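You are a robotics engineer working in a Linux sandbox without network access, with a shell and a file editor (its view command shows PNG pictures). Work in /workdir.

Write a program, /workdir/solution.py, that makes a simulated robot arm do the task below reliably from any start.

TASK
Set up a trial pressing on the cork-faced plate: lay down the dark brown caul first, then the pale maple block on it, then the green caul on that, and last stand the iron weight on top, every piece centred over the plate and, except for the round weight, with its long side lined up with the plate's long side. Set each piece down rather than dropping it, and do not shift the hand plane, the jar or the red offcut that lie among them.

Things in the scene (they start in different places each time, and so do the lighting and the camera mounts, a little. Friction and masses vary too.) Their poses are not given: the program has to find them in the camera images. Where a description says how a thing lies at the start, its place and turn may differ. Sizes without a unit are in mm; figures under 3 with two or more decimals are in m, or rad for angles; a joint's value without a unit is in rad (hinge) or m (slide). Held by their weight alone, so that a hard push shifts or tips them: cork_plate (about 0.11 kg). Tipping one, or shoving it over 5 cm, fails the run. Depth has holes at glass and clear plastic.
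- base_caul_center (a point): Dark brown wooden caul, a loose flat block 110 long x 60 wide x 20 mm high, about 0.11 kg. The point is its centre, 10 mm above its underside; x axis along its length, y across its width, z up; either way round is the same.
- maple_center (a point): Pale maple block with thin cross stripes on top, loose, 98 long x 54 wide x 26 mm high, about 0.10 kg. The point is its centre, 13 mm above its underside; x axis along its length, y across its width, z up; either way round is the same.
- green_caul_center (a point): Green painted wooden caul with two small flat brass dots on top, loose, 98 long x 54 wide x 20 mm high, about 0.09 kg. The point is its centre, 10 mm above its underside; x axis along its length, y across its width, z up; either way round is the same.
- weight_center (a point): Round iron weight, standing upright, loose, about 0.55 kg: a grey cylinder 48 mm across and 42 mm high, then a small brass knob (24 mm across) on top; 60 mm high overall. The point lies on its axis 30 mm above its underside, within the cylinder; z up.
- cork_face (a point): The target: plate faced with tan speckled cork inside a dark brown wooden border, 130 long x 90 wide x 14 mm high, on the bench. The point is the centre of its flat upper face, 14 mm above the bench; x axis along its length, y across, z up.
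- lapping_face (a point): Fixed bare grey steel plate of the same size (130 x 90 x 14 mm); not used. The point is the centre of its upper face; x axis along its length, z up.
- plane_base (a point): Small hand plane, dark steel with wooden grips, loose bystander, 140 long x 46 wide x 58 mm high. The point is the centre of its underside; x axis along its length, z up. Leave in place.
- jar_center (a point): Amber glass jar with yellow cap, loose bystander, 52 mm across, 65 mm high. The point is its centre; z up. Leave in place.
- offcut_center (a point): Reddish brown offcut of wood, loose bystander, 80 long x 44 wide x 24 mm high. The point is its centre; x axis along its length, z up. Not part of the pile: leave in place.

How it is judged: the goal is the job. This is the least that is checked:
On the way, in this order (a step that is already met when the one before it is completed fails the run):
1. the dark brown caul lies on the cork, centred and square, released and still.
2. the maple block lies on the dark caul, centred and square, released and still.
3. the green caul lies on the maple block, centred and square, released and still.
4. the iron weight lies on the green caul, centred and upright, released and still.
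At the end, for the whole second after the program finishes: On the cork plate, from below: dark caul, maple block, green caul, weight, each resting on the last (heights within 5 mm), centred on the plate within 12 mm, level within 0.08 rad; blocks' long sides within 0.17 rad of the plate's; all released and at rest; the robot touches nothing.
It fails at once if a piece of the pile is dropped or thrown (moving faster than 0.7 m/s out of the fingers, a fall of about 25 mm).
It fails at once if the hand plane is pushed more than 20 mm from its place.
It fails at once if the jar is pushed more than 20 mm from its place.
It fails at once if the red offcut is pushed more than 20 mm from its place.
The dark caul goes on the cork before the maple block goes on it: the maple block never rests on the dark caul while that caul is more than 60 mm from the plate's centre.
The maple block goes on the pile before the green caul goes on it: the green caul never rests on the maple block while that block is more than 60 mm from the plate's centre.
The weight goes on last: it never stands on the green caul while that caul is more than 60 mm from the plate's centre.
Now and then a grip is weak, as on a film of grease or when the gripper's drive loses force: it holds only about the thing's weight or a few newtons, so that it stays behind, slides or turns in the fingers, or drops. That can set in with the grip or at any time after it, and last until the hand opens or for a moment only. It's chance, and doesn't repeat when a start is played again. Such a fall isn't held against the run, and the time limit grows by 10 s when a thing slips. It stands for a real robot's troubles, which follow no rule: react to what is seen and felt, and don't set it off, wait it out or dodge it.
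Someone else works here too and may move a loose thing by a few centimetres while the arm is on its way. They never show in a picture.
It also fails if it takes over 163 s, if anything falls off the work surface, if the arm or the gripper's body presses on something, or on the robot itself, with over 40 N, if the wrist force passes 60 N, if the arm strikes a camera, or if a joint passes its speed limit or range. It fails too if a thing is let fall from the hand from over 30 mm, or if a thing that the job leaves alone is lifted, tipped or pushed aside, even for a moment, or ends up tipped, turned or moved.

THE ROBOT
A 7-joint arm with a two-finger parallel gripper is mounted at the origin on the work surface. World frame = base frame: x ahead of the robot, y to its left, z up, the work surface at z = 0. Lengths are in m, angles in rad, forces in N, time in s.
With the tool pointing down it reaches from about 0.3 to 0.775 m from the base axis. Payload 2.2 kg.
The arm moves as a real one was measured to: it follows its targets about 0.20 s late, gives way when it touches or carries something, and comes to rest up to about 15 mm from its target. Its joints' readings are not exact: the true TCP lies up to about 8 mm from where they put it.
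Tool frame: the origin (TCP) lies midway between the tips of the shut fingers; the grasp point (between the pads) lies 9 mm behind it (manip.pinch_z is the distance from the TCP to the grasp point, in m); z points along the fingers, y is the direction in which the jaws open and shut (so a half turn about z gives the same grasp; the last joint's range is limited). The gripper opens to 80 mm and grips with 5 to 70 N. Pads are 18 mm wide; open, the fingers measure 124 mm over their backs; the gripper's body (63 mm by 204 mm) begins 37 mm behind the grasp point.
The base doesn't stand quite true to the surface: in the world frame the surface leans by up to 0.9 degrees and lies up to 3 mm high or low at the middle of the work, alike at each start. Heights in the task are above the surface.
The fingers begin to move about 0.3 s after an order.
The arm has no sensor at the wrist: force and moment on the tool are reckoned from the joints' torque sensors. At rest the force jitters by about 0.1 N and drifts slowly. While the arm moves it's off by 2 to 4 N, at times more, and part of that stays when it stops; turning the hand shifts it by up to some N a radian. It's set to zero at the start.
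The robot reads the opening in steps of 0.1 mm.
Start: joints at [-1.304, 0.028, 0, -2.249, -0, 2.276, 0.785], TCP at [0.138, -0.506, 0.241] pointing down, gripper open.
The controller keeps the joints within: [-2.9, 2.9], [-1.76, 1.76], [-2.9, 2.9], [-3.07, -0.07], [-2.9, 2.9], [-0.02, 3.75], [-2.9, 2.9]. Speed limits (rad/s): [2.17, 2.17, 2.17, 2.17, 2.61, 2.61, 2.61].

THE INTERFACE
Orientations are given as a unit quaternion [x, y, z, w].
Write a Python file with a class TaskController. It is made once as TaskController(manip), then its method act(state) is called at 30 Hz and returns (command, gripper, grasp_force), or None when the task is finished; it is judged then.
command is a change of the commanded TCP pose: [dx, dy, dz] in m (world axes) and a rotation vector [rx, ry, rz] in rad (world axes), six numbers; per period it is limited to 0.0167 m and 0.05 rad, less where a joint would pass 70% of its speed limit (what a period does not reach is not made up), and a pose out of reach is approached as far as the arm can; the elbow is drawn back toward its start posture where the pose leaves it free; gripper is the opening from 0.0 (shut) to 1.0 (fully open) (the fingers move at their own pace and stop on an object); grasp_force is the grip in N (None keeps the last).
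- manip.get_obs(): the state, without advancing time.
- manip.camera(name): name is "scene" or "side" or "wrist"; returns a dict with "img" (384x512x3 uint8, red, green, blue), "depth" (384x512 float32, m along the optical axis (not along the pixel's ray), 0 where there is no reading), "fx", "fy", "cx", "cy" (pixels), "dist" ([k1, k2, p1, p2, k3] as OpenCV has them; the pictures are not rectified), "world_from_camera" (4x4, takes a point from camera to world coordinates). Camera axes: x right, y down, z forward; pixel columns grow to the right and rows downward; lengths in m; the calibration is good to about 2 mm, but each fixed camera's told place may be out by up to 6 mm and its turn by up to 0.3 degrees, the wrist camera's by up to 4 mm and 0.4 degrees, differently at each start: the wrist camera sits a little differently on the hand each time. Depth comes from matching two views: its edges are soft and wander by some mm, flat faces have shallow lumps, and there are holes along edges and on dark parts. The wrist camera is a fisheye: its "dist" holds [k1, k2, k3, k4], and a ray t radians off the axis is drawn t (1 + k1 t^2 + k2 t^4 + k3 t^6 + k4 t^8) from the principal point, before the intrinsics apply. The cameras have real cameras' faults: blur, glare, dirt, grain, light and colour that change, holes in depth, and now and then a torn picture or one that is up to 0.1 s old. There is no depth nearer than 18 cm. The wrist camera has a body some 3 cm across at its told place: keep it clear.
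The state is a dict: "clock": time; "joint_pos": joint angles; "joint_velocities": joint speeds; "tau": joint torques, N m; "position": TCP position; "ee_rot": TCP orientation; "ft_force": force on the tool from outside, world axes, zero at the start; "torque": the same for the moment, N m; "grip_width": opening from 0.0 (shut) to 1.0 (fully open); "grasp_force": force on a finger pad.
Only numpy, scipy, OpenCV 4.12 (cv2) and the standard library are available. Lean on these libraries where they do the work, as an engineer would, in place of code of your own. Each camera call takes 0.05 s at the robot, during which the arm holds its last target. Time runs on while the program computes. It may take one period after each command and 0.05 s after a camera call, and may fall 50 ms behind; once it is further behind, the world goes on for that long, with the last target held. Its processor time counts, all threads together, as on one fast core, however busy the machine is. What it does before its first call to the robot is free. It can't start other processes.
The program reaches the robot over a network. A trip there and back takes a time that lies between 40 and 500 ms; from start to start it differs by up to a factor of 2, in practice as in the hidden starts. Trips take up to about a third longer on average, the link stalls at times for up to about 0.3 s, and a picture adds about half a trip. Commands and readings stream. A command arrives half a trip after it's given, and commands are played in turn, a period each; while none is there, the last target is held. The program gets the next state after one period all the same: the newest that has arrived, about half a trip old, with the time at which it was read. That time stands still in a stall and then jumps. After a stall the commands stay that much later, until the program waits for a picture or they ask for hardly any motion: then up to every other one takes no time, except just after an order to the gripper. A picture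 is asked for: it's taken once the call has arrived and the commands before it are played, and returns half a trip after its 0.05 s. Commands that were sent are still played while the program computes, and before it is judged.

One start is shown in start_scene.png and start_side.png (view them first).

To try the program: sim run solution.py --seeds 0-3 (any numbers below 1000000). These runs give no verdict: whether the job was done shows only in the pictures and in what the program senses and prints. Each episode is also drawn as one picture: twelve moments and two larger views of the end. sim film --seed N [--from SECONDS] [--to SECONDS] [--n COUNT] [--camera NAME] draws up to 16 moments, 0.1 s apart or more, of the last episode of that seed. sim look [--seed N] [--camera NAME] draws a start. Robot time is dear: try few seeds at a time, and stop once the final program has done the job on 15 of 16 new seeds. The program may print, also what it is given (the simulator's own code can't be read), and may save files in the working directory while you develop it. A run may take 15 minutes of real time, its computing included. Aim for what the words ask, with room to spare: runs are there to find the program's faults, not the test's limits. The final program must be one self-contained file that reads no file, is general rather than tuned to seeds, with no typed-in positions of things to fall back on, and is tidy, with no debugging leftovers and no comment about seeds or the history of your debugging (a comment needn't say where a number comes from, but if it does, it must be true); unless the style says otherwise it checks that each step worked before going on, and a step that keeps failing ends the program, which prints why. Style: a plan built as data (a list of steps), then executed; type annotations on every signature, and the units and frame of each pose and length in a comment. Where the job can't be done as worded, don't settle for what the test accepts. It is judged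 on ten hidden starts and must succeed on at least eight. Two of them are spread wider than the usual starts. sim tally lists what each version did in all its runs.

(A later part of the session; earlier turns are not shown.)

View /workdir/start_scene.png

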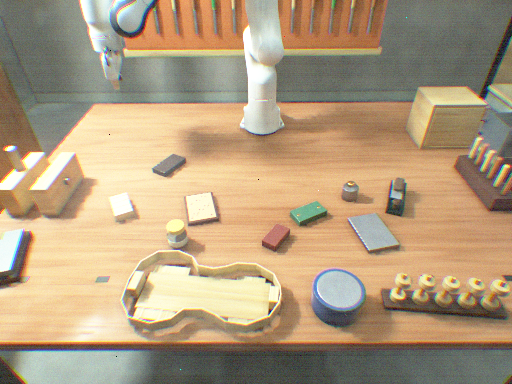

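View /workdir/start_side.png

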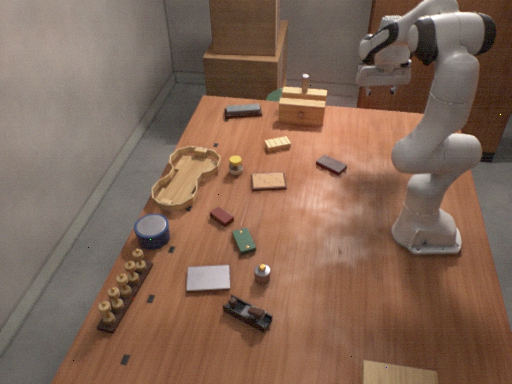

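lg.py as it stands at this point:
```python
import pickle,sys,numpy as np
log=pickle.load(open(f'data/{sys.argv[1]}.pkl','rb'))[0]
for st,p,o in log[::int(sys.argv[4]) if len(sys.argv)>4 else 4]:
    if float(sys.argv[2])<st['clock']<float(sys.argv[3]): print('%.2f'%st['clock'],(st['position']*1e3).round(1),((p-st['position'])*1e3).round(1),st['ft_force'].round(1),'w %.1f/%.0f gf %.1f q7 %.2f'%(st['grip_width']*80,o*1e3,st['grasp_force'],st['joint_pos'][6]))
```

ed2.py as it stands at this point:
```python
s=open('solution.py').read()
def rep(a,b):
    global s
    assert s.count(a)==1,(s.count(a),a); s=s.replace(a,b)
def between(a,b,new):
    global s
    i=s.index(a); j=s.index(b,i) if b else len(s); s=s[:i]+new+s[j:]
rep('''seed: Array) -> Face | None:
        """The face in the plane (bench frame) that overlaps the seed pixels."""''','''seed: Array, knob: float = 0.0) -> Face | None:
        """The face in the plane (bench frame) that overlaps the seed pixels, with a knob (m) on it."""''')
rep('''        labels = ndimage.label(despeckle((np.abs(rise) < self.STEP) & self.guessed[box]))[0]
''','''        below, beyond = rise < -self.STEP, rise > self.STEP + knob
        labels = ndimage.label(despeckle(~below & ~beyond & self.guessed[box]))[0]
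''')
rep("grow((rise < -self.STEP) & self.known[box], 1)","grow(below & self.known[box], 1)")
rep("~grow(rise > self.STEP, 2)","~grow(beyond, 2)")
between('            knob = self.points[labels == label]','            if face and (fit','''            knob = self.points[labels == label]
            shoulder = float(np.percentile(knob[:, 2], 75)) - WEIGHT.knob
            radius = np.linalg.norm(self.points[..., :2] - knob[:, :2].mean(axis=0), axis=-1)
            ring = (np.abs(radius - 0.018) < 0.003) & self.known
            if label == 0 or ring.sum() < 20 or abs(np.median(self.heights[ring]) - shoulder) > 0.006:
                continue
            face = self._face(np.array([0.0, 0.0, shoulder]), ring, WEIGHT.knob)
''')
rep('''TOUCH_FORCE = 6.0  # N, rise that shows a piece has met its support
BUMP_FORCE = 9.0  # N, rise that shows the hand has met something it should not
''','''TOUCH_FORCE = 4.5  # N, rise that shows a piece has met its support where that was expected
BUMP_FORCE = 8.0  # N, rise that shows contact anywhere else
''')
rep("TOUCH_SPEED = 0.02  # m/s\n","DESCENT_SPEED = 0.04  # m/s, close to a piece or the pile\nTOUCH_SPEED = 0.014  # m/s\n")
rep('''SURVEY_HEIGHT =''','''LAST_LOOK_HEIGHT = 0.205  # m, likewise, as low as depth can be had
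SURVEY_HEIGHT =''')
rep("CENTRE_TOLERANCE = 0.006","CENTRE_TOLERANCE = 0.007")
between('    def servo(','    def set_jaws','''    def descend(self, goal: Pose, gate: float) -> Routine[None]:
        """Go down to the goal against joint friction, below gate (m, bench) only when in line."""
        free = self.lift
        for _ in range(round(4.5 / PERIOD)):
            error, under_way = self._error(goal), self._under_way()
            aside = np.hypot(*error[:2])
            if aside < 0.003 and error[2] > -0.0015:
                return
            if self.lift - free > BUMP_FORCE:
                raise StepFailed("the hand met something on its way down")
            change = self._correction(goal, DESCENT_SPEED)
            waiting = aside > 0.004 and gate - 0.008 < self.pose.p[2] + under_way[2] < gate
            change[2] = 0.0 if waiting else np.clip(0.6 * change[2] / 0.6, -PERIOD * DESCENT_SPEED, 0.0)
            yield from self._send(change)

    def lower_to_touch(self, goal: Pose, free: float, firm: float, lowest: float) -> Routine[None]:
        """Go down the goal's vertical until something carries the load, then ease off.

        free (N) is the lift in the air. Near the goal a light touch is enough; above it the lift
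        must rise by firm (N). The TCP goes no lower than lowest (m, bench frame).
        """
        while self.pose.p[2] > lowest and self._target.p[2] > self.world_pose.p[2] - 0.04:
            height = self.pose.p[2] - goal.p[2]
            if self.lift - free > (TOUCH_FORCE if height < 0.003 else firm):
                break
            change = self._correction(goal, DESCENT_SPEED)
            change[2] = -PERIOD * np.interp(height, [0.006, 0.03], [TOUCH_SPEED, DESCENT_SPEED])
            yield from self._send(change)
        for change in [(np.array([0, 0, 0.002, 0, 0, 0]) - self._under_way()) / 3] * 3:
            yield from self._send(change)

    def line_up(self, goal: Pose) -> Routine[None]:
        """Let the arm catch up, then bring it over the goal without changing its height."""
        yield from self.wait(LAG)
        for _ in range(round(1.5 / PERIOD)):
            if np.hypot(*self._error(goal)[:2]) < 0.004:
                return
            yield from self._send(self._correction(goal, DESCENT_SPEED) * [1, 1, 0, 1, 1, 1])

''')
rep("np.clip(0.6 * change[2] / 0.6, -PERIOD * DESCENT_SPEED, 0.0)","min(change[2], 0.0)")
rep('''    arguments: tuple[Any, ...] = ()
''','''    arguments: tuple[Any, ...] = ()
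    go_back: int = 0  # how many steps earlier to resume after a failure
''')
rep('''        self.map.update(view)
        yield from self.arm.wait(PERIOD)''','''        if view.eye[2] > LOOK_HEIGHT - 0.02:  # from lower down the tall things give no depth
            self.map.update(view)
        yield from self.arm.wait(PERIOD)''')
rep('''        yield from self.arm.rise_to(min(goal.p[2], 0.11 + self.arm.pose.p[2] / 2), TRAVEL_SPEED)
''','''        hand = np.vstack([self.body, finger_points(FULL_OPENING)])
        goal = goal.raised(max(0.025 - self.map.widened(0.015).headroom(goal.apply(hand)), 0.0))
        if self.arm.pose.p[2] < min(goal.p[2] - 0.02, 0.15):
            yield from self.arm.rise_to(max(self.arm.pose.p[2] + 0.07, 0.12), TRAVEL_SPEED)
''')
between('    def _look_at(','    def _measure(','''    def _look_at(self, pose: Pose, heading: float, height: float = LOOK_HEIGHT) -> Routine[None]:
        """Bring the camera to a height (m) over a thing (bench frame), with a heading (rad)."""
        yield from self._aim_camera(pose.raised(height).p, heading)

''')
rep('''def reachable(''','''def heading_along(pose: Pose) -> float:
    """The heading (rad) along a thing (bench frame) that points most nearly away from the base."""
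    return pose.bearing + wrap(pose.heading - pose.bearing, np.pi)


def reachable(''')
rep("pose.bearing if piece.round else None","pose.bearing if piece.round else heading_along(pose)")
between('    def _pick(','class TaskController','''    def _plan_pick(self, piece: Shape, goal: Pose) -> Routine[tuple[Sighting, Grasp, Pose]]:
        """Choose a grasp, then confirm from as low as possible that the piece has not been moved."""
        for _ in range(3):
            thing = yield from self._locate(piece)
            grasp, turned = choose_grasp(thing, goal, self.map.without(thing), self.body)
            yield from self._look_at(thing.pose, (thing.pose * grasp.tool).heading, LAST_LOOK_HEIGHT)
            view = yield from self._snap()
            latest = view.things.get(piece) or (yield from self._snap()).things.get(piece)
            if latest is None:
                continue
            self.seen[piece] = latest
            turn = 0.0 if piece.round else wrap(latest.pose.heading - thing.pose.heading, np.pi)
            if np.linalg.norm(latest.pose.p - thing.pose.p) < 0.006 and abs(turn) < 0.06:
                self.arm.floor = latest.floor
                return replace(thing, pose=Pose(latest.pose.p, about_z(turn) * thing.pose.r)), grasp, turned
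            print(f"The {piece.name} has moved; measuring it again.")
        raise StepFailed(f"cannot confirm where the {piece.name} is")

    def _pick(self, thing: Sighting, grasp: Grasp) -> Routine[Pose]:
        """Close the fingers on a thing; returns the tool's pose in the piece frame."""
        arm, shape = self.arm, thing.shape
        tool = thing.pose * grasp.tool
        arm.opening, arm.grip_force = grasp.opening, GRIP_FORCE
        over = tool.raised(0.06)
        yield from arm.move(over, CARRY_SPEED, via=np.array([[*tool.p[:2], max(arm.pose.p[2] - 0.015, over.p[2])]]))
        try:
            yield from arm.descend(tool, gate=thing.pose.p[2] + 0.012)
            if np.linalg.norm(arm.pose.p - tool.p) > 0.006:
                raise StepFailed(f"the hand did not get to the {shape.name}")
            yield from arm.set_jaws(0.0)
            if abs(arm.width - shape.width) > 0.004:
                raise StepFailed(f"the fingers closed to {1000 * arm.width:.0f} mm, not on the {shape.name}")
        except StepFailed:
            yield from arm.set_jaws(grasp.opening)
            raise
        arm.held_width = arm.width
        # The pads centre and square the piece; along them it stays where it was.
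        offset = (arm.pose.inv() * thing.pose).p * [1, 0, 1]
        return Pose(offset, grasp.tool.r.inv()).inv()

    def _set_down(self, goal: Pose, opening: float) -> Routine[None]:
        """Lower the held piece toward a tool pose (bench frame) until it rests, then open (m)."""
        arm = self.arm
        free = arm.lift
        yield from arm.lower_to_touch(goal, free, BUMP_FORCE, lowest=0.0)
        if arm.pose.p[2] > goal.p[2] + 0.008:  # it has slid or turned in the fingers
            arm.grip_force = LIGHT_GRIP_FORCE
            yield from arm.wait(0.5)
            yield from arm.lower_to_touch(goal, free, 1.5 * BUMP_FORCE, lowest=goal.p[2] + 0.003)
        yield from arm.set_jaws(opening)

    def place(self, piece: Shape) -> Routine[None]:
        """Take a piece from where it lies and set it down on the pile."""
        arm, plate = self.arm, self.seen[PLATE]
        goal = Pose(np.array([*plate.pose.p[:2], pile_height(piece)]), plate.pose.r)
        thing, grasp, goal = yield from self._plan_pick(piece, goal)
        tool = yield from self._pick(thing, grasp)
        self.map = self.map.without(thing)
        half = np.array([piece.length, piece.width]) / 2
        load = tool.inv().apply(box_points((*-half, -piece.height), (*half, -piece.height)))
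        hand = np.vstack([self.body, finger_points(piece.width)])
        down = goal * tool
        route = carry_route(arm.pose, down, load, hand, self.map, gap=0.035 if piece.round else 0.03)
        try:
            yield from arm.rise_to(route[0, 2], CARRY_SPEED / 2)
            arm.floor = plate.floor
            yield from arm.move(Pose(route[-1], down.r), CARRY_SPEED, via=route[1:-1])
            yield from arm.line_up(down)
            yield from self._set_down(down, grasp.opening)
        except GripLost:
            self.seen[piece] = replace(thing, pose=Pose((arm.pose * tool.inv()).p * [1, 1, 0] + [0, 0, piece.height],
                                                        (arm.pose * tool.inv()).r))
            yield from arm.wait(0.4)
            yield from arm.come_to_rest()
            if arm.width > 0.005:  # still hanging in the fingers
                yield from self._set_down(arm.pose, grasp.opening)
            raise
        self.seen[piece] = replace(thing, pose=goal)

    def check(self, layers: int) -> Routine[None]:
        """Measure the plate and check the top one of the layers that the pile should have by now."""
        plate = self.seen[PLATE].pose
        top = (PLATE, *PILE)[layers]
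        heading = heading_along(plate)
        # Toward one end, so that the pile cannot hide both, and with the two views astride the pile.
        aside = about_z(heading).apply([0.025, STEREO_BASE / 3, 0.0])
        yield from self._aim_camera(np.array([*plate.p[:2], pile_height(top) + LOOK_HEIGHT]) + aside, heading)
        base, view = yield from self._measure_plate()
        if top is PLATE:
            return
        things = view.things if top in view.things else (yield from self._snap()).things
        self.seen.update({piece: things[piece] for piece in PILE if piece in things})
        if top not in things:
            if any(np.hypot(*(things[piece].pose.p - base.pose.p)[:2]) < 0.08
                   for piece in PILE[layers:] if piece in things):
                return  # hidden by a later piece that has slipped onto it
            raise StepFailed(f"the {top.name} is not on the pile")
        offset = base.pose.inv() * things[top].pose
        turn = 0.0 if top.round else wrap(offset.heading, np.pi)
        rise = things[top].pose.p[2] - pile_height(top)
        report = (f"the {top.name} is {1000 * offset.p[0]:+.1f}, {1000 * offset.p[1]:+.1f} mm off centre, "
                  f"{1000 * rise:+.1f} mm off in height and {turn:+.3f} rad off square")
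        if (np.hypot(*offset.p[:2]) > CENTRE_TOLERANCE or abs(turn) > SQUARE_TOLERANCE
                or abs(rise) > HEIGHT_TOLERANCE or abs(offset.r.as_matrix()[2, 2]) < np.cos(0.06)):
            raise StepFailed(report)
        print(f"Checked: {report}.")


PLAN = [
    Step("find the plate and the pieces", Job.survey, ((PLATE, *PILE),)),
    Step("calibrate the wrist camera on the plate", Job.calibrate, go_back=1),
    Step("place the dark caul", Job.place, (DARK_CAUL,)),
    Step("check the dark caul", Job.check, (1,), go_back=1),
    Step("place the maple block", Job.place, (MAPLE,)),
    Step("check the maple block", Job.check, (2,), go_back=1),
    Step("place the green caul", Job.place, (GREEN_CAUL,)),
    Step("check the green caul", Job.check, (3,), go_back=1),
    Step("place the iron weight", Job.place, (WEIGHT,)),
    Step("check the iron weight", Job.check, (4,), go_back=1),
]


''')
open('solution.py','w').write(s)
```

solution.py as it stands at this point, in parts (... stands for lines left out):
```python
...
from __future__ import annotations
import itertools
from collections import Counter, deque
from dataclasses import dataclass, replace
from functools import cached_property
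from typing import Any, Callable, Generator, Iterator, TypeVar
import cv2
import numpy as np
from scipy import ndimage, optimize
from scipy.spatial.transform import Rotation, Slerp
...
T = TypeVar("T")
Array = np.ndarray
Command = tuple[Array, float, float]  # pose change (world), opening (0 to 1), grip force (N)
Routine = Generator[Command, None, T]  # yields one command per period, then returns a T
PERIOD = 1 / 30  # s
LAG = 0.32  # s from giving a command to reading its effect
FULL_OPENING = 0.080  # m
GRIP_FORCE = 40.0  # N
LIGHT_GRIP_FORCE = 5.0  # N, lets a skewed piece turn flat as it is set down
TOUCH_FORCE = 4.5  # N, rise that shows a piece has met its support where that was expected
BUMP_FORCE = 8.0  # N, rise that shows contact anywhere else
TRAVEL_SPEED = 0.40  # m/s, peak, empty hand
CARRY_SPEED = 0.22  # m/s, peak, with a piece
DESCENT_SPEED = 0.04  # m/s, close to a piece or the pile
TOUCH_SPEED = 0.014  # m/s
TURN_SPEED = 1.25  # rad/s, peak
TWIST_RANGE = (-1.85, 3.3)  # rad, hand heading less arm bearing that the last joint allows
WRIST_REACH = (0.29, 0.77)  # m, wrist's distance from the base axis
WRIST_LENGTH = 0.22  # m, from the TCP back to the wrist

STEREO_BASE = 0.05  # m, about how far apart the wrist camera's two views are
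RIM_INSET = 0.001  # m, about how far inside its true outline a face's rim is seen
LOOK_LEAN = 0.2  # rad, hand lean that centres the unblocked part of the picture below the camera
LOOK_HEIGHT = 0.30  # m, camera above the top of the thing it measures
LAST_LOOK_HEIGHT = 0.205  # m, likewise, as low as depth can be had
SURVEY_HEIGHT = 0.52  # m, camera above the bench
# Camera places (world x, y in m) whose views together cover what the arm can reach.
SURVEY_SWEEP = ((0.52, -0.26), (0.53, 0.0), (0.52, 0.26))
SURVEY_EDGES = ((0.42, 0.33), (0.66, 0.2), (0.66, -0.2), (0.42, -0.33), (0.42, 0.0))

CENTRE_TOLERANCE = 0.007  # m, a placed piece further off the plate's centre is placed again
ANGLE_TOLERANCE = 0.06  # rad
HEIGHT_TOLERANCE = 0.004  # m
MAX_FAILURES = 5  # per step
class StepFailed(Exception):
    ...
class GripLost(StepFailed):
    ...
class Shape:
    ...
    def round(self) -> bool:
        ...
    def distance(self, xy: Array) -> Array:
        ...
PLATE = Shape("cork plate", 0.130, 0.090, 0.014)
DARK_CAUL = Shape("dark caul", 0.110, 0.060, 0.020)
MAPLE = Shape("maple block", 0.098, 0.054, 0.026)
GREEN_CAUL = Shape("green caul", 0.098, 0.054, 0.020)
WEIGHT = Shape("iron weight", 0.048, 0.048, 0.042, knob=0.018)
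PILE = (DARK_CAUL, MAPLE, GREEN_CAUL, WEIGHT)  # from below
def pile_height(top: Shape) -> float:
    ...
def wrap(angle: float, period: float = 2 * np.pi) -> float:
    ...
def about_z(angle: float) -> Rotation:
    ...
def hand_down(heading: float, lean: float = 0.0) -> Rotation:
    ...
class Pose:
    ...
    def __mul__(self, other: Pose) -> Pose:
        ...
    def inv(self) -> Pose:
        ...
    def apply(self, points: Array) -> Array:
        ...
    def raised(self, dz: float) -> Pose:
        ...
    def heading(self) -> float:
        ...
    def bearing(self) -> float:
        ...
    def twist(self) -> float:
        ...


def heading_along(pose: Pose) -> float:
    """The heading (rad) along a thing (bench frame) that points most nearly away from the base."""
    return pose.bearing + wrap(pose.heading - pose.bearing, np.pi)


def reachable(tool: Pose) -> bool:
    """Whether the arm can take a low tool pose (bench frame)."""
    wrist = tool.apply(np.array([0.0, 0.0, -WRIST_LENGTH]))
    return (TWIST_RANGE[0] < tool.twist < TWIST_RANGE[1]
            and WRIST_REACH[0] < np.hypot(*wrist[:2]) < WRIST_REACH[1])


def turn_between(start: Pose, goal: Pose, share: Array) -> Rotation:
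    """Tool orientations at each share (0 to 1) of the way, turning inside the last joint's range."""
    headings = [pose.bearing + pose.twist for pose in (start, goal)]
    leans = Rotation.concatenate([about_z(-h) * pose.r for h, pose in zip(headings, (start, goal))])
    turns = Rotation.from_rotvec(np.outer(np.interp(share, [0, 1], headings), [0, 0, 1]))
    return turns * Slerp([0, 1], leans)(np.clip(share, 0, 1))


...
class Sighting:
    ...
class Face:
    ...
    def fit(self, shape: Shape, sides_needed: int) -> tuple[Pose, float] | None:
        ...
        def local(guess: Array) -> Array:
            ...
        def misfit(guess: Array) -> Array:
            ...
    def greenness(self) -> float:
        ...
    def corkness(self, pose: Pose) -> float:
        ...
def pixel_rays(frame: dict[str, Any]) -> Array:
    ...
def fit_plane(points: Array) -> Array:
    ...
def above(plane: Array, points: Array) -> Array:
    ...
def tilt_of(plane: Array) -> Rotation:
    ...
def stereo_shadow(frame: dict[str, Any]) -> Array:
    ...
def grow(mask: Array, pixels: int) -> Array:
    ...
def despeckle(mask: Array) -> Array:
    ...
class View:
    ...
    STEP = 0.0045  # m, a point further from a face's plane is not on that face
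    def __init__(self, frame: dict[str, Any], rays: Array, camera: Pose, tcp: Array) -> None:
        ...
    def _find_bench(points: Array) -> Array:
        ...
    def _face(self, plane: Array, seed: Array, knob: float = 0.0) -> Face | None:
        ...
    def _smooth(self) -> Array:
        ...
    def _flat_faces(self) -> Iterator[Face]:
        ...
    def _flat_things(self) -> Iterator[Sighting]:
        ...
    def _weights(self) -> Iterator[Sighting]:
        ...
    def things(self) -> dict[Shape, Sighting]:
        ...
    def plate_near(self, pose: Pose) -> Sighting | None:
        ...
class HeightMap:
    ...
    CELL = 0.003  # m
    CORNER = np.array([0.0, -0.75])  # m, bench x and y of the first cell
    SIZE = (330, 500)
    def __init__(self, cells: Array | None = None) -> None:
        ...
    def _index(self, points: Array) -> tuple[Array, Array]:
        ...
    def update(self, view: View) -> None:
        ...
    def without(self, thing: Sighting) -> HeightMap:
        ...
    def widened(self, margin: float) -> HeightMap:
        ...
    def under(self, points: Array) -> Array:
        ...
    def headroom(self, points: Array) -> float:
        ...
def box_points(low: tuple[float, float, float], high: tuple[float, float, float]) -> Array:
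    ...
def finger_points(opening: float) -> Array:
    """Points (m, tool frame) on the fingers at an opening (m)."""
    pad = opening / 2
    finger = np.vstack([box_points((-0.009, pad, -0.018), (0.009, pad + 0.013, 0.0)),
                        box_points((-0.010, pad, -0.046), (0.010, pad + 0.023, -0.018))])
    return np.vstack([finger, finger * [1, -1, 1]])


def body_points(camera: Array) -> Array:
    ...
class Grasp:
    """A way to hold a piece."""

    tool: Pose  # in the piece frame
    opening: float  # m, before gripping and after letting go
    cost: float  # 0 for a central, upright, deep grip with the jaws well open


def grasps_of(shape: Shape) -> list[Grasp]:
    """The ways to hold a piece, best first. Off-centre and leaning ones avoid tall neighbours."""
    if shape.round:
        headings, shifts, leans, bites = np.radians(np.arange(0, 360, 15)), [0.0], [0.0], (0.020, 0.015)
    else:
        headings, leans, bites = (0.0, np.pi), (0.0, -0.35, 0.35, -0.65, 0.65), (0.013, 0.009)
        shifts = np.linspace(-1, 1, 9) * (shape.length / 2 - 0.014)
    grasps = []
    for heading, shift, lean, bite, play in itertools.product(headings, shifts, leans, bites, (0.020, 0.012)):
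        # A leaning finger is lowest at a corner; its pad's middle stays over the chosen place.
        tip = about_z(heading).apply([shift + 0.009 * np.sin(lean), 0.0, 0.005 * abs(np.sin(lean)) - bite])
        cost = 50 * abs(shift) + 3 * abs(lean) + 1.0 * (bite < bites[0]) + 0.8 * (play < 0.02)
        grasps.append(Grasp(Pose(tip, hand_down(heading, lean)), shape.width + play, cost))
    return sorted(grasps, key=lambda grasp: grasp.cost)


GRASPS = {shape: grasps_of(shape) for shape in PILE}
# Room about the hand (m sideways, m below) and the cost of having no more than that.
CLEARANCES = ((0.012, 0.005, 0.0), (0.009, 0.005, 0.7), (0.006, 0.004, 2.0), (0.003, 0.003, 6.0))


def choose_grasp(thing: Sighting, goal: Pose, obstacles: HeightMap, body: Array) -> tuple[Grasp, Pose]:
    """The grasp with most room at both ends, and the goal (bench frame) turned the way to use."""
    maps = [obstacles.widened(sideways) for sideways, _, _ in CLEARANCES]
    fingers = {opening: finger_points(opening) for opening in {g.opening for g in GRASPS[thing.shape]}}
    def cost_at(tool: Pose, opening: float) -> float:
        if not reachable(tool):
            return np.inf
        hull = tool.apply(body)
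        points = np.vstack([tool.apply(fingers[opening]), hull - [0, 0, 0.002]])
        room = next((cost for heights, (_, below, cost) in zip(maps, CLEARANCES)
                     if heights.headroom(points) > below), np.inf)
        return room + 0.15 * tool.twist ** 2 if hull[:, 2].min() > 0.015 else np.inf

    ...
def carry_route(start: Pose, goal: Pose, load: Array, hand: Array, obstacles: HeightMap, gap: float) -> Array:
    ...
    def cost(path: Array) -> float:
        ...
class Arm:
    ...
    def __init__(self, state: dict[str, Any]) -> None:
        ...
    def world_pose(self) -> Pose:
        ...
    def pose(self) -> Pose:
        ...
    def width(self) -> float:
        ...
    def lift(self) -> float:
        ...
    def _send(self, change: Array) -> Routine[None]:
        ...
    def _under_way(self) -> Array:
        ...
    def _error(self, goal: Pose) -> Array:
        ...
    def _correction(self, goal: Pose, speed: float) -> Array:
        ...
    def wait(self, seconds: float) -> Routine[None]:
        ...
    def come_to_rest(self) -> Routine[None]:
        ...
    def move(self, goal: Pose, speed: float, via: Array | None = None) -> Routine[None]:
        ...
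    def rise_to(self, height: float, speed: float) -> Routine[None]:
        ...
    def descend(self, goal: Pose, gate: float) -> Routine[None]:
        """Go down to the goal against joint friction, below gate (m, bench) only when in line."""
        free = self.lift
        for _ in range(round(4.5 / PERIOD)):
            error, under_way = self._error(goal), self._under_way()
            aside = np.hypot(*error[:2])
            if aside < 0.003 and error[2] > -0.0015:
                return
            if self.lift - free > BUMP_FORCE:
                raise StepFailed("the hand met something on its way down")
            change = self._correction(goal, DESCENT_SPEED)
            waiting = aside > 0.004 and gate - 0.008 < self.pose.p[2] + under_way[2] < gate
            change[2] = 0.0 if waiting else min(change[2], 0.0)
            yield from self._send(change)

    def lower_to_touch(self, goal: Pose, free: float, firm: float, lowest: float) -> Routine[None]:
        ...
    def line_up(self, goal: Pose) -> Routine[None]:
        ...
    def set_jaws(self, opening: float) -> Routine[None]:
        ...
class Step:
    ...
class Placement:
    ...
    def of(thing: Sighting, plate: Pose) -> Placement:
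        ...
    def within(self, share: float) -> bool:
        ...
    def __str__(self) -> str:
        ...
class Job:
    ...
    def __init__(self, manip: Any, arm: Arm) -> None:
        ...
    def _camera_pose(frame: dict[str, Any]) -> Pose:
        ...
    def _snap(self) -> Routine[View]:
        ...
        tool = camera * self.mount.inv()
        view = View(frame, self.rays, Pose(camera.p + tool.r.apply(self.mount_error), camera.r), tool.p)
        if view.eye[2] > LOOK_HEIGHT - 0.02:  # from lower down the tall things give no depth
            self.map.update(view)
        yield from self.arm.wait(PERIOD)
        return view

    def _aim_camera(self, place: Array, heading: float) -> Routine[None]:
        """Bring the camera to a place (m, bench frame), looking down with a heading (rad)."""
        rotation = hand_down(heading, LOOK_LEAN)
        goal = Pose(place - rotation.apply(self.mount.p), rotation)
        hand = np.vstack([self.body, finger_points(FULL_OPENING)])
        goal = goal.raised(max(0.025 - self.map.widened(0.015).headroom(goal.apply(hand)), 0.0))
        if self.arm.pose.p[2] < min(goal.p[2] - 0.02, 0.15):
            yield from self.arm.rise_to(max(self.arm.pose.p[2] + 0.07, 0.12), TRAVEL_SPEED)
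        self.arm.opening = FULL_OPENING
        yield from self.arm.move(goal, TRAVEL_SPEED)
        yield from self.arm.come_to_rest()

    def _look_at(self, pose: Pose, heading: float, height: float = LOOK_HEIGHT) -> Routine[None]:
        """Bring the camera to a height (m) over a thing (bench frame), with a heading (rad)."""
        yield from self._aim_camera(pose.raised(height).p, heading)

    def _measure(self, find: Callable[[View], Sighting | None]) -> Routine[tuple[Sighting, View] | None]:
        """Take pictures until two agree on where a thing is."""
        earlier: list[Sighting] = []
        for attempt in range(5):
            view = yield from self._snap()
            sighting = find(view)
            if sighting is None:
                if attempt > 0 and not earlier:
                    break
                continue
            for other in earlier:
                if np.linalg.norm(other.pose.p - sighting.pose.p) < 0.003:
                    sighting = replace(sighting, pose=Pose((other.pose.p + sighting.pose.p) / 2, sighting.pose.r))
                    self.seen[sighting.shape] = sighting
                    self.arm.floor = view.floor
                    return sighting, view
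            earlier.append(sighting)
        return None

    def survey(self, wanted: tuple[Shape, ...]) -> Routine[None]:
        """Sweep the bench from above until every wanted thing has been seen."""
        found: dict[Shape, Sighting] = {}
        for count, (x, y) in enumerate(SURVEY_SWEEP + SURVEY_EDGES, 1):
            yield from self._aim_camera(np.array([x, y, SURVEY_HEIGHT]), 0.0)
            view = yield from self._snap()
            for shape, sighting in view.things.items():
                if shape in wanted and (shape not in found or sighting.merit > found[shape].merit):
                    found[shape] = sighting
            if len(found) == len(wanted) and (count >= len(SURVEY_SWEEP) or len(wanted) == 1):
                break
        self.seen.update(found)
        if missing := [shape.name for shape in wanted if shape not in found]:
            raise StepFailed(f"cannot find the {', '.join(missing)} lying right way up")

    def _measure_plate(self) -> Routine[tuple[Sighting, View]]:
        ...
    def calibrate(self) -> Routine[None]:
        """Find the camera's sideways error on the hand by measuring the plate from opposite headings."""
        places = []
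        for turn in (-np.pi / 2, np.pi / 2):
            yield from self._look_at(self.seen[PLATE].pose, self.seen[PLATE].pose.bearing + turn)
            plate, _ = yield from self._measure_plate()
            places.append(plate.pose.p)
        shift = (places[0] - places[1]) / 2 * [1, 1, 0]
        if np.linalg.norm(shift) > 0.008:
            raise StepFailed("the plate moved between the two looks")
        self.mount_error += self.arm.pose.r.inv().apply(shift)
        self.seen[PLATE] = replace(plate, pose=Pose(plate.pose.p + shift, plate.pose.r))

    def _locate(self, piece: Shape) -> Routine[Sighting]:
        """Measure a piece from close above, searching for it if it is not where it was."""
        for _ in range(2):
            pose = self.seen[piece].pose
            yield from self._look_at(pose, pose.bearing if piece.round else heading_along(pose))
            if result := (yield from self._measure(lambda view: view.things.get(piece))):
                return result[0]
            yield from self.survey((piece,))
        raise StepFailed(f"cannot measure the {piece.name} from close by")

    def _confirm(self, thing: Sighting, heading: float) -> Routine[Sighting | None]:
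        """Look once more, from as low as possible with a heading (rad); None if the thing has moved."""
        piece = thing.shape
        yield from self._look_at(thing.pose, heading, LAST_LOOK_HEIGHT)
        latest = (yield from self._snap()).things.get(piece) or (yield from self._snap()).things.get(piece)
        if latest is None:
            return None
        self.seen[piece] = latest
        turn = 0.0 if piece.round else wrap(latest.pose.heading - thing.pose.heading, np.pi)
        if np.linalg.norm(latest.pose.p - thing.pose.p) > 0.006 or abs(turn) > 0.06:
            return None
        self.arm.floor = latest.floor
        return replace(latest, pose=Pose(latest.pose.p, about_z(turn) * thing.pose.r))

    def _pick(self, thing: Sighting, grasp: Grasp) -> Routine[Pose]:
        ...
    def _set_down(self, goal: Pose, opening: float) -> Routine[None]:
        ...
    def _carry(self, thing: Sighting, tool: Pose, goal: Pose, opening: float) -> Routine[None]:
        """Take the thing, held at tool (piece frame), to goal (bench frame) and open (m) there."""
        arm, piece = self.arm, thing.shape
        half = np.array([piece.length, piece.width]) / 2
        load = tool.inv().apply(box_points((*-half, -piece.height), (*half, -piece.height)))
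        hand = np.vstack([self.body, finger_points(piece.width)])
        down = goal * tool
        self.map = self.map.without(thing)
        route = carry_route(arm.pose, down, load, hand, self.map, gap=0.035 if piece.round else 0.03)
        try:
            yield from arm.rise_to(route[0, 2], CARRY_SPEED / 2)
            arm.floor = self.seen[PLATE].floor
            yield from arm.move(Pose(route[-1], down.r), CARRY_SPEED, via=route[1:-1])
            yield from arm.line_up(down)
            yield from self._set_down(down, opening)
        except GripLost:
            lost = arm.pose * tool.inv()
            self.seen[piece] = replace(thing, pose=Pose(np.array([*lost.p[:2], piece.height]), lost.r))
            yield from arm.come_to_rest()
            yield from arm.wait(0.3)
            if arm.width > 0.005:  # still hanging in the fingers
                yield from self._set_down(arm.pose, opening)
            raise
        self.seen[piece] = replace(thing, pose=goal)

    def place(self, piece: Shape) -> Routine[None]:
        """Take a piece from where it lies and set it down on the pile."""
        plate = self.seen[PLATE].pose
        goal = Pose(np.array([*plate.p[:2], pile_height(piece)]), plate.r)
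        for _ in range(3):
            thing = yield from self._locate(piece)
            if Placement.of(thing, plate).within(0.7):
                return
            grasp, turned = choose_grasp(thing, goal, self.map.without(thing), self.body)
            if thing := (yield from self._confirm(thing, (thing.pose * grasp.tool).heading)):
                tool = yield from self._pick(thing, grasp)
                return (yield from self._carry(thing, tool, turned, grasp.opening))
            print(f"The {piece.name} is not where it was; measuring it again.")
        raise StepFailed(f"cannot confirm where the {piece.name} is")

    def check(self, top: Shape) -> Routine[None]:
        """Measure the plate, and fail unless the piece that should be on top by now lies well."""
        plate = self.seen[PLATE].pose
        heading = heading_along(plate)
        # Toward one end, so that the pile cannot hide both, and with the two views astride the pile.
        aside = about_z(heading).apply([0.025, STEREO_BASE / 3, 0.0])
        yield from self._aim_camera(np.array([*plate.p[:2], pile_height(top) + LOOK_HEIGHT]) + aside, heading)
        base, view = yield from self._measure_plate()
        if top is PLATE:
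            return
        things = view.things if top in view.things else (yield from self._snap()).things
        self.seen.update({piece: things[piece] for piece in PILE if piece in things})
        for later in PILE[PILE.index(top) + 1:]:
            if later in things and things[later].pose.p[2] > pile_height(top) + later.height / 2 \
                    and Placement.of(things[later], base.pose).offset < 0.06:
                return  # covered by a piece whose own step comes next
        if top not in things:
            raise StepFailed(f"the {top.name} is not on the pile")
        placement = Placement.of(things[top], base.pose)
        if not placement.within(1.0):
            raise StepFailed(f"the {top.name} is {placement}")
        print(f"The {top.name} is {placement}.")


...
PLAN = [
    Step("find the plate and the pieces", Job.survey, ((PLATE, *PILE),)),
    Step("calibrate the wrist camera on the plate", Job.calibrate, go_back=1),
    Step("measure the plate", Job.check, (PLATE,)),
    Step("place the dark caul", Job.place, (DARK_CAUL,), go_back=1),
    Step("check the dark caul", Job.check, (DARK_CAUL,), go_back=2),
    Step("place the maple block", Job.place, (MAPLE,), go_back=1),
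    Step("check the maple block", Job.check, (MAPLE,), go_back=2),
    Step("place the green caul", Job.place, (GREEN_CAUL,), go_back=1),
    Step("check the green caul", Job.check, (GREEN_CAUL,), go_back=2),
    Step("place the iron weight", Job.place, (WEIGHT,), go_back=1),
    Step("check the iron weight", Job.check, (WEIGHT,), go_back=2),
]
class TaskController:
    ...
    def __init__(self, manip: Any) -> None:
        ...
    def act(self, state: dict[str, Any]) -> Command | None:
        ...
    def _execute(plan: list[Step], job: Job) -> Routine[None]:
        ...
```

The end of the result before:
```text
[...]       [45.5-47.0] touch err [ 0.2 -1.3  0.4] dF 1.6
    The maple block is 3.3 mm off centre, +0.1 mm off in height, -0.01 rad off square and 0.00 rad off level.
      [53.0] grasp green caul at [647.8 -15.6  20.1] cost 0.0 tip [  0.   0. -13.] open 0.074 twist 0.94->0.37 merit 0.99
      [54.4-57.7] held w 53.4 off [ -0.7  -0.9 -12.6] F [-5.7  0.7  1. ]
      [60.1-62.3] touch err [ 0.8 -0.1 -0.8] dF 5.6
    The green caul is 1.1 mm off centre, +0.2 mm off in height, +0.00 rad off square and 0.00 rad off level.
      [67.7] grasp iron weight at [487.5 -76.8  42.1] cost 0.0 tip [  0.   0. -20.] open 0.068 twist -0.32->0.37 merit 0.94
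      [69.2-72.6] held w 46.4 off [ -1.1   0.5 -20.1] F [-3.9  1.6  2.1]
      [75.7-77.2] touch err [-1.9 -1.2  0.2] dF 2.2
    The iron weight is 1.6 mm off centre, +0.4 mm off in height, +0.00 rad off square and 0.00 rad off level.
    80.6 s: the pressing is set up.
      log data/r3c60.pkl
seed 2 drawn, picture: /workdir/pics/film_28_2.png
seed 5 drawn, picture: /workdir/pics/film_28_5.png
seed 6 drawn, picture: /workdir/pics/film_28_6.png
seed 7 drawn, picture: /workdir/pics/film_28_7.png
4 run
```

```bash
cd /workdir; python3 lg.py r7656 84 89.5 2; sim film --seed 5 --from 84.3 --to 89 --n 12 --camera wrist; python3 lg.py r7338 27 30.5 4
```

```text
84.07 [561.4  88.1  20.4] [ 6.3  0.9 -1.6] [-1.5 -3.9  2.2] w 63.3/0 gf 0.0 q7 0.86
84.12 [561.4  88.1  20.4] [ 6.3  0.9 -1.6] [-1.5 -4.   2.1] w 58.0/0 gf 0.0 q7 0.86
84.19 [561.4  88.1  20.4] [ 6.3  0.8 -1.6] [-1.5 -3.9  2.2] w 51.6/0 gf 0.0 q7 0.86
84.27 [561.5  87.9  20.4] [ 6.2  1.1 -1.6] [-2.2 -4.   2.6] w 46.7/0 gf 40.0 q7 0.86
84.33 [561.5  87.9  20.4] [ 6.2  1.1 -1.6] [-2.1 -4.3  3. ] w 46.5/0 gf 40.0 q7 0.86
84.40 [561.5  87.9  20.4] [ 6.2  1.1 -1.2] [-2.1 -4.2  3.1] w 46.5/0 gf 40.0 q7 0.86
84.47 [561.5  87.9  20.4] [6.2 1.1 2. ] [-2.  -4.3  2.8] w 46.8/0 gf 29.4 q7 0.86
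84.53 [561.5  87.9  20.4] [6.2 1.1 7.4] [-1.8 -4.2  2.7] w 46.8/0 gf 26.8 q7 0.86
84.60 [561.5  87.9  20.4] [ 6.2  1.1 14.1] [-1.9 -4.2  2.7] w 46.8/0 gf 26.6 q7 0.86
84.67 [561.5  87.9  20.4] [ 6.2  1.1 21.3] [-2.2 -4.2  2.4] w 46.8/0 gf 26.6 q7 0.86
84.73 [561.6  87.9  20.4] [ 6.1  1.1 28. ] [-2.4 -4.2  1.5] w 46.8/0 gf 26.6 q7 0.86
84.79 [561.8  88.   20.6] [ 5.9  1.  33.3] [-2.  -4.3  0.4] w 46.8/0 gf 26.6 q7 0.86
84.87 [563.   88.2  21.8] [ 4.7  0.8 35.2] [-1.  -4.3 -0.1] w 46.5/0 gf 26.6 q7 0.86
84.93 [564.7  88.4  24.5] [ 2.9  0.6 32.9] [-1.9 -5.4 -1. ] w 46.5/0 gf 26.6 q7 0.86
85.00 [566.1  88.6  28.6] [ 0.4  0.9 28.8] [-1.8 -5.  -1.3] w 46.5/0 gf 26.6 q7 0.86
85.06 [567.3  88.7  33.1] [-2.9  1.8 24.3] [-0.6 -5.2 -2.3] w 46.2/0 gf 26.6 q7 0.86
85.13 [568.8  88.8  39.3] [-7.4  3.2 18.1] [-1.  -5.6 -0.8] w 45.7/0 gf 26.6 q7 0.86
85.20 [570.1  88.6  44.2] [-10.6   4.2  13.2] [-0.6 -6.3  5.1] w 39.9/0 gf 4.4 q7 0.86
85.27 [571.8  89.   49.3] [-12.2   3.8   8.1] [ 0.2 -2.8  0.8] w 26.6/0 gf 1.0 q7 0.86
85.33 [571.8  90.4  51.7] [-12.3   2.4   5.7] [ 0.5 -5.5 -1.2] w 21.9/0 gf 26.5 q7 0.86
85.39 [570.6  91.4  52.1] [-11.1   1.4   5.3] [ 1.2 -5.3  2. ] w 21.9/0 gf 26.6 q7 0.86
85.47 [569.1  92.4  52. ] [-9.5  0.4  5.3] [ 1.4 -5.4  0.9] w 21.9/0 gf 26.6 q7 0.86
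85.53 [568.  93.  52.] [-8.5 -0.2  5.4] [ 1.5 -5.4  1. ] w 21.9/0 gf 26.6 q7 0.86
85.60 [567.4  93.3  52. ] [-7.9 -0.5  5.4] [ 1.5 -4.9  1.2] w 21.9/0 gf 26.6 q7 0.86
85.67 [567.1  93.5  52. ] [-7.5 -0.6  5.4] [ 1.5 -5.   1.3] w 21.9/0 gf 26.6 q7 0.86
85.73 [566.9  93.5  52. ] [-7.4 -0.7  5.4] [ 1.6 -4.9  1.2] w 21.9/0 gf 26.6 q7 0.86
85.75 [566.9  93.5  52. ] [-7.4 -0.7  5.4] [ 1.7 -4.9  1.2] w 21.9/0 gf 26.6 q7 0.86
85.86 [566.9  93.6  52. ] [-7.4 -0.7  5.4] [ 1.7 -4.9  1.3] w 21.9/0 gf 26.6 q7 0.86
85.93 [566.9  93.6  52. ] [-7.4 -0.7  5.4] [ 1.8 -4.9  1.2] w 21.9/0 gf 26.6 q7 0.86
86.00 [566.9  93.6  52. ] [-7.4 -0.7  4.9] [ 1.7 -4.9  1.3] w 21.9/0 gf 26.6 q7 0.86
86.06 [566.9  93.6  52. ] [-7.4 -0.7  4. ] [ 1.9 -4.9  1.3] w 21.9/0 gf 26.6 q7 0.86
86.13 [566.9  93.6  52. ] [-7.4 -0.7  3.1] [ 1.8 -4.9  1.3] w 21.9/0 gf 26.6 q7 0.86
86.20 [566.9  93.6  52. ] [-7.4 -0.7  2.1] [ 1.7 -4.9  1.4] w 21.9/0 gf 26.6 q7 0.86
86.27 [566.9  93.6  52. ] [-7.3 -0.7  1.2] [ 1.9 -4.9  1.7] w 21.9/0 gf 26.6 q7 0.86
86.33 [566.9  93.6  52. ] [-7.3 -0.7  0.3] [ 1.9 -4.9  1.9] w 21.9/0 gf 26.6 q7 0.86
86.40 [566.8  93.6  52. ] [-7.3 -0.7 -0.6] [ 2.1 -4.9  2.2] w 21.9/0 gf 26.6 q7 0.86
86.47 [566.8  93.6  51.9] [-7.2 -0.7 -1.6] [ 2.2 -4.9  2.3] w 21.9/0 gf 26.6 q7 0.86
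86.53 [566.8  93.6  51.9] [-7.2 -0.7 -2.5] [ 2.3 -4.9  2.4] w 21.9/0 gf 26.6 q7 0.86
86.60 [566.8  93.6  51.9] [-7.2 -0.7 -3.4] [ 2.5 -4.8  2.6] w 21.9/0 gf 26.6 q7 0.86
86.67 [566.8  93.6  51.9] [-7.1 -0.7 -4.3] [ 2.6 -4.7  2.8] w 21.9/0 gf 26.6 q7 0.86
86.73 [566.7  93.6  51.9] [-7.1 -0.7 -5.2] [ 2.5 -4.8  3. ] w 21.9/0 gf 26.6 q7 0.86
86.80 [566.7  93.6  51.8] [-6.9 -0.7 -6.1] [ 2.3 -4.8  3.1] w 21.9/0 gf 26.6 q7 0.86
86.87 [566.4  93.6  51.7] [-6.6 -0.8 -6.9] [ 2.3 -4.8  2.9] w 21.9/0 gf 26.6 q7 0.86
86.92 [566.2  93.6  51.5] [-6.1 -0.8 -7.7] [ 2.3 -4.7  3. ] w 22.0/0 gf 26.6 q7 0.86
87.00 [565.7  93.6  51.2] [-5.4 -0.8 -8.3] [ 2.6 -4.8  3.3] w 22.0/0 gf 26.6 q7 0.86
87.07 [565.3  93.6  51. ] [-4.7 -0.8 -9. ] [ 2.9 -4.6  3.3] w 22.0/0 gf 26.6 q7 0.86
87.13 [565.   93.6  50.7] [-3.9 -0.8 -9.7] [ 2.8 -4.6  3.2] w 22.1/0 gf 26.6 q7 0.86
87.20 [564.7  93.6  50.4] [ -3.2  -0.8 -10.3] [ 2.9 -4.4  3.2] w 22.1/0 gf 26.6 q7 0.86
87.27 [564.4  93.6  49.9] [ -2.5  -0.8 -10.8] [ 2.2 -4.8  3.4] w 22.1/0 gf 26.6 q7 0.86
87.33 [564.   93.6  49.3] [ -1.6  -0.8 -11. ] [ 1.9 -4.4  3. ] w 22.3/0 gf 26.6 q7 0.86
87.39 [563.7  93.6  48.5] [ -0.7  -0.8 -11.2] [ 1.3 -4.5  3.4] w 22.3/0 gf 26.6 q7 0.86
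87.47 [563.4  93.6  47.5] [  0.3  -0.9 -11.1] [ 1.3 -4.3  3.8] w 22.3/0 gf 26.6 q7 0.86
87.53 [563.2  93.6  46.5] [  1.1  -0.9 -11. ] [ 0.7 -4.5  5.6] w 22.3/0 gf 27.5 q7 0.86
87.60 [563.2  93.6  46.3] [-0.6 -0.8 -6.7] [-0.3 -4.8  6.2] w 22.4/0 gf 26.8 q7 0.86
87.67 [563.2  93.6  46.3] [-1.5 -0.8 -4.7] [-0.4 -4.7  6.1] w 22.4/68 gf 26.6 q7 0.86
87.73 [563.2  93.6  46.3] [-1.5 -0.8 -4.7] [-0.9 -4.7  6.8] w 22.4/68 gf 26.6 q7 0.86
87.79 [563.2  93.6  46.3] [-1.5 -0.8 -4.7] [-1.  -4.8  6.9] w 22.4/68 gf 26.6 q7 0.86
87.87 [563.2  93.6  46.3] [-1.5 -0.8 -4.7] [-1.  -4.9  6.8] w 22.4/68 gf 26.6 q7 0.86
87.93 [563.2  93.6  46.3] [-1.5 -0.8 -4.6] [-0.9 -4.9  6.8] w 22.4/68 gf 26.6 q7 0.86
88.00 [563.2  93.6  46.3] [-1.5 -0.8 -4.6] [-0.9 -4.9  6.7] w 22.4/68 gf 26.6 q7 0.86
88.07 [563.2  93.6  46.3] [-1.5 -0.8 -4.6] [-0.9 -5.   6.7] w 22.4/68 gf 26.6 q7 0.86
88.13 [563.2  93.9  46.3] [-1.5 -1.1 -4.6] [ 0.6 -3.9  2.5] w 25.1/68 gf 0.7 q7 0.86
88.19 [562.8  94.4  46. ] [-1.1 -1.7 -4.3] [ 0.3 -5.   1.2] w 30.0/68 gf 0.1 q7 0.86
88.25 [562.3  94.6  45.3] [-0.6 -1.8 -3.6] [ 0.1 -5.2  1.2] w 35.6/68 gf 0.1 q7 0.86
88.25 [562.3  94.6  45.3] [-0.6 -1.8 -3.6] [ 0.1 -5.2  1.2] w 35.6/68 gf 0.1 q7 0.86
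88.39 [561.4  94.1  43.6] [ 0.3 -1.3 -1.9] [-0.  -5.   0.8] w 49.5/68 gf 0.0 q7 0.86
88.47 [561.1  93.8  43. ] [ 0.5 -1.  -1.4] [-0.1 -4.5  0.5] w 57.0/68 gf 0.0 q7 0.86
88.53 [561.   93.6  42.7] [ 0.6 -0.8 -1.1] [-0.3 -4.5  0.7] w 63.6/68 gf 0.0 q7 0.86
88.60 [561.   93.5  42.7] [ 0.7 -0.7 -1. ] [-0.  -4.4  0.5] w 67.0/68 gf 0.0 q7 0.86
88.66 [561.   93.4  42.7] [ 0.7 -0.6 -1. ] [-0.2 -4.4  0.6] w 67.7/68 gf 0.0 q7 0.86
88.73 [561.   93.4  42.7] [ 0.7 -0.6 -1. ] [ 0.  -4.3  0.5] w 68.0/68 gf 0.0 q7 0.86
88.80 [561.   93.5  42.7] [ 0.7 -0.7 -0.4] [ 0.1 -4.2  0.6] w 68.0/68 gf 0.0 q7 0.86
88.86 [561.   93.5  42.7] [ 0.7 -0.7  4.3] [ 0.2 -4.3  0.5] w 68.0/68 gf 0.0 q7 0.86
88.93 [561.   93.5  42.7] [ 0.7 -0.7 12.6] [ 0.1 -4.4  0.5] w 68.0/68 gf 0.0 q7 0.86
89.00 [561.   93.5  42.7] [ 0.7 -0.7 23.3] [ 0.1 -4.4  0.5] w 68.0/68 gf 0.0 q7 0.86
89.06 [561.   93.5  42.7] [ 0.7 -0.7 35.5] [ 0.1 -4.4  0.4] w 68.0/68 gf 0.0 q7 0.86
89.13 [561.   93.5  42.7] [ 0.7 -0.7 47.9] [ 0.1 -4.4  0.4] w 68.0/68 gf 0.0 q7 0.86
89.19 [561.3  93.6  43.3] [ 0.4 -0.8 59. ] [-0.2 -4.  -0.5] w 68.0/68 gf 0.0 q7 0.86
89.27 [562.9  93.8  46.5] [-1.2 -1.  65.4] [-0.7 -4.1 -1.2] w 68.0/68 gf 0.0 q7 0.86
89.33 [564.8  94.2  52.7] [-3.1 -1.4 65.8] [-0.3 -4.9 -1.5] w 68.0/68 gf 0.0 q7 0.86
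89.40 [566.4  94.6  61.9] [-4.7 -1.8 59.1] [ 0.1 -4.8 -1.7] w 68.0/68 gf 0.0 q7 0.86
89.47 [567.9  95.   73.5] [-7.3 -0.6 48.2] [-1.2 -4.3 -1.5] w 68.0/80 gf 0.0 q7 0.86
picture: /workdir/pics/part_0_5.png
27.08 [ 639.9 -285.3  115. ] [ -6.2 -41.4  -9. ] [-1.6 -2.6 -0.8] w 80.0/80 gf 0.0 q7 2.08
27.22 [ 637.8 -289.6  114.6] [ -8.1 -53.7 -21.9] [-0.2 -0.6 -1.1] w 80.0/80 gf 0.0 q7 2.08
27.35 [ 632.2 -304.9  112.4] [ -2.4 -38.4 -38.6] [-1.4  0.6 -0.4] w 80.0/80 gf 0.0 q7 2.05
27.48 [ 624.8 -328.5  105.4] [  6.3 -16.1 -38.1] [-0.4 -3.8  1. ] w 80.0/80 gf 0.0 q7 1.99
27.62 [ 618.9 -343.1   90. ] [ 17.5  -2.6 -27.9] [-1.3 -2.8  0.6] w 80.0/80 gf 0.0 q7 1.93
27.75 [ 618.2 -346.6   73. ] [ 21.7   4.4 -16.3] [-0.3 -0.6  0.2] w 80.0/80 gf 0.0 q7 1.90
27.88 [ 622.9 -346.2   63.6] [ 17.5   3.9 -12.3] [-1.3 -2.   0.9] w 80.0/80 gf 0.0 q7 1.88
28.02 [ 629.8 -342.7   59.1] [  9.8  -0.9 -13.1] [ 0.5 -1.1  0. ] w 80.0/80 gf 0.0 q7 1.88
28.15 [ 634.1 -339.7   55. ] [  3.4  -4.7 -14.3] [ 1.1 -0.3  0.5] w 80.0/80 gf 0.0 q7 1.88
28.29 [ 634.8 -339.9   49.6] [  1.2  -5.7 -14.2] [ 0.5 -1.2  0.7] w 80.0/80 gf 0.0 q7 1.88
28.36 [ 634.1 -340.5   46.9] [  1.4  -5.6 -14.2] [ 0.7 -0.9  1.1] w 80.0/80 gf 0.0 q7 1.88
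28.56 [ 630.3 -342.4   38.9] [  5.4  -3.6 -11.6] [ 1.7 -1.8  0.6] w 80.0/80 gf 0.0 q7 1.87
28.68 [ 628.7 -343.2   35.4] [  7.6  -2.8 -13.3] [ 2.  -2.1  0.7] w 80.0/80 gf 0.0 q7 1.87
28.82 [ 628.  -343.4   32.9] [  8.8  -2.5 -16.2] [ 2.2 -2.1  1.6] w 80.0/80 gf 0.0 q7 1.87
28.95 [ 628.2 -343.2   29.7] [  9.   -2.8 -18.3] [ 1.5 -1.8  1.4] w 80.0/80 gf 0.0 q7 1.87
29.08 [ 628.7 -342.8   24.8] [  8.8  -3.5 -18.4] [ 1.3 -2.2  0.9] w 80.0/80 gf 0.0 q7 1.87
29.22 [ 629.  -342.6   19. ] [  8.7  -3.9 -14.5] [ 0.8 -3.4  1.1] w 80.0/80 gf 0.0 q7 1.87
29.35 [ 629.3 -342.5   13.4] [ 8.4 -4.1 -9.2] [-0.2 -2.   1. ] w 80.0/80 gf 0.0 q7 1.87
29.48 [ 629.6 -342.7    8.3] [ 8.2 -4.1 -4.2] [-0.6 -2.4  1.5] w 80.0/0 gf 0.0 q7 1.87
29.62 [ 630.  -343.     5.3] [ 7.8 -3.8 -1.2] [-0.8 -2.   1.2] w 80.0/0 gf 0.0 q7 1.87
29.75 [ 630.4 -343.4    4.6] [ 7.3 -3.4 -0.5] [-1.1 -2.1  1.3] w 80.0/0 gf 0.0 q7 1.87
29.89 [ 630.8 -343.7    5. ] [ 7.  -3.1 -0.9] [-1.4 -2.3  1.1] w 80.0/0 gf 0.0 q7 1.87
30.02 [ 631.  -343.8    5.2] [ 6.8 -2.9 -1.1] [-1.6 -2.4  1.1] w 76.6/0 gf 0.0 q7 1.87
30.15 [ 631.  -343.8    5.2] [ 6.7 -3.  -1.1] [-1.4 -2.3  1. ] w 64.3/0 gf 0.0 q7 1.87
30.28 [ 631.1 -343.8    5.2] [ 6.7 -2.9 -1.1] [-1.6 -2.3  1.1] w 59.4/0 gf 39.9 q7 1.87
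30.42 [ 631.1 -343.8    5.2] [ 6.7 -2.9  2.7] [-1.5 -2.3  1.1] w 59.4/0 gf 39.9 q7 1.87
```

```bash
cd /workdir; cat > ed5.py <<'E'
exec(open('ed2.py').read().split("rep('''seed")[0])
rep("if aside < 0.003 and error[2] > -0.0015:","if aside < 0.003 and error[2] > -0.002:")
rep("change[2] = 0.0 if waiting else min(change[2], 0.0)","change[2] = 0.0 if waiting else PERIOD * np.clip((error[2] - under_way[2]) / 0.3, -DESCENT_SPEED, 0.0)")
between('def reachable(','def turn_between','''def overreach(tool: Pose) -> float:
    """How far (m) a tool pose (bench frame) puts the wrist outside its reach."""
    radius = np.hypot(*tool.apply(np.array([0.0, 0.0, -WRIST_LENGTH]))[:2])
    return float(max(WRIST_REACH[0] - radius, radius - WRIST_REACH[1], 0.0))


''')
rep("if not reachable(tool):","if overreach(tool) > 0 or not TWIST_RANGE[0] < tool.twist < TWIST_RANGE[1]:")
between('    def _aim_camera(','        hand = np.vstack([self.body, finger_points(FULL','''    def _look_at(self, target: Array, heading: float, height: float = LOOK_HEIGHT) -> Routine[None]:
        """Picture a target (m, bench frame) from a height (m) above it, with a heading (rad)."""
        def leaning(slant: float) -> Pose:
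            rotation = hand_down(heading, LOOK_LEAN - slant)
            camera = target + about_z(heading).apply([height * np.tan(slant), 0.0, height])
            return Pose(camera - rotation.apply(self.mount.p), rotation)

        # Straight down where the arm can reach that, else as little aslant (rad) as will do.
        goal = min(map(leaning, (0.0, 0.1, -0.1, 0.2, 0.3)), key=lambda pose: round(overreach(pose), 2))
''')
between('    def _look_at(self, pose','    def _measure(','')
rep("self._aim_camera(np.array([x, y, SURVEY_HEIGHT]), 0.0)","self._look_at(np.array([x, y, 0.0]), 0.0, SURVEY_HEIGHT)")
rep("self._look_at(self.seen[PLATE].pose, ","self._look_at(self.seen[PLATE].pose.p, ")
rep("self._look_at(pose, ","self._look_at(pose.p, ")
rep("self._aim_camera(np.array([*plate.p[:2], pile_height(top) + LOOK_HEIGHT]) + aside, heading)","self._look_at(np.array([*plate.p[:2], pile_height(top)]) + aside, heading)")
rep("# Camera places (world","# Places (world")
rep("pad + 0.013","pad + 0.011")
rep("bites, (0.020, 0.012)):","bites, PLAY_COSTS):")
rep("1.0 * (bite < bites[0]) + 0.8 * (play < 0.02)","1.0 * (bite < bites[0]) + PLAY_COSTS[play]")
rep('''def grasps_of(''','''PLAY_COSTS = {0.020: 0.0, 0.013: 0.8, 0.008: 4.0}  # by how much (m) wider than the piece the jaws open


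def grasps_of(''')
rep('''CLEARANCES = ((0.012, 0.005, 0.0), (0.009, 0.005, 0.7), (0.006, 0.004, 2.0), (0.003, 0.003, 6.0))''',
'''CLEARANCES = ((0.012, 0.005, 0.0), (0.009, 0.005, 0.7), (0.006, 0.004, 2.0), (0.003, 0.003, 6.0),
              (0.0, 0.002, 12.0))''')
between('    def _confirm(','        self.seen[piece] = latest','''    def _confirm(self, thing: Sighting, heading: float, insist: bool) -> Routine[Sighting | None]:
        """Look once more, from as low as possible with a heading (rad); None if the thing has moved.

        A thing that cannot be made out from there counts as moved only if insist is set.
        """
        piece = thing.shape
        yield from self._look_at(thing.pose.p, heading, LAST_LOOK_HEIGHT)
        latest = (yield from self._snap()).things.get(piece) or (yield from self._snap()).things.get(piece)
        if latest is None:
            return None if insist else thing
''')
rep('''        for _ in range(3):
            thing = yield from self._locate(piece)''','''        for attempt in range(3):
            thing = yield from self._locate(piece)''')
rep("(thing.pose * grasp.tool).heading)):","(thing.pose * grasp.tool).heading, attempt == 0)):")
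rep('''                yield from self._set_down(arm.pose, opening)
''','''                yield from arm.lower_to_touch(arm.pose.raised(-arm.pose.p[2]), arm.lift, BUMP_FORCE, lowest=0.003)
                yield from arm.set_jaws(opening)
''')
open('solution.py','w').write(s)
E
python3 ed5.py; cat > syn.py <<'E'
import numpy as np,cv2,time,solution as S
from collections import Counter
rng=np.random.default_rng(0)
Sh=S.Shape
others=[Sh('steel',.13,.09,.014),Sh('plane',.14,.046,.058),Sh('jar',.052,.052,.065,knob=1e-6),Sh('off',.08,.044,.024)]
G=np.dstack([*np.indices(S.HeightMap.SIZE)*.003,np.zeros(S.HeightMap.SIZE)])+[0,-.75,0]
body=S.body_points(np.array([.077,.014,-.093]))
C=Counter();tm=0
for n in range(150):
    D={};P={}
    for sh in [S.PLATE,*S.PILE,*others]:
        while 1:
            p=S.Pose(np.array([rng.uniform(.33,.70),rng.uniform(-.33,.33),sh.height]),S.about_z(rng.uniform(-3.14,3.14)))
            if np.hypot(*p.p[:2])>.74: continue
            d=sh.distance(p.inv().apply(G)[...,:2])
            if all(not((d<0)&(e<.018)).any() for e in D.values()):break
        D[sh]=d;P[sh]=p
    def build():
        H=np.zeros(S.HeightMap.SIZE,'f4')
        for sh,d in D.items():
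            H[d<.002]=np.maximum(H[d<.002],P[sh].p[2])
            if sh is S.WEIGHT:H[d<-.010]=.06
        return S.HeightMap(H)
    for sh in S.PILE:
        th=S.Sighting(sh,P[sh],0,1);goal=S.Pose(np.r_[P[S.PLATE].p[:2],S.pile_height(sh)],P[S.PLATE].r);t=time.time()
        try:
            g,gl=S.choose_grasp(th,goal,build().without(th),body)
            C['lean' if abs(g.tool.r.apply([0,0,1])[2])<.99 else 'shift' if abs(g.tool.p[0])>.005 else 'plain']+=1
            C['play%.3f'%(g.opening-sh.width)]+=1
        except S.StepFailed: C['FAIL '+sh.name]+=1
        tm=max(tm,time.time()-t)
        P[sh]=goal;D[sh]=sh.distance(goal.inv().apply(G)[...,:2])
print(C,tm)
E
python3 syn.py
```

```text
Counter({'play0.020': 589, 'plain': 458, 'shift': 87, 'lean': 47, 'FAIL green caul': 5, 'play0.013': 3, 'FAIL dark caul': 2, 'FAIL maple block': 1}) 0.139021635055542
```

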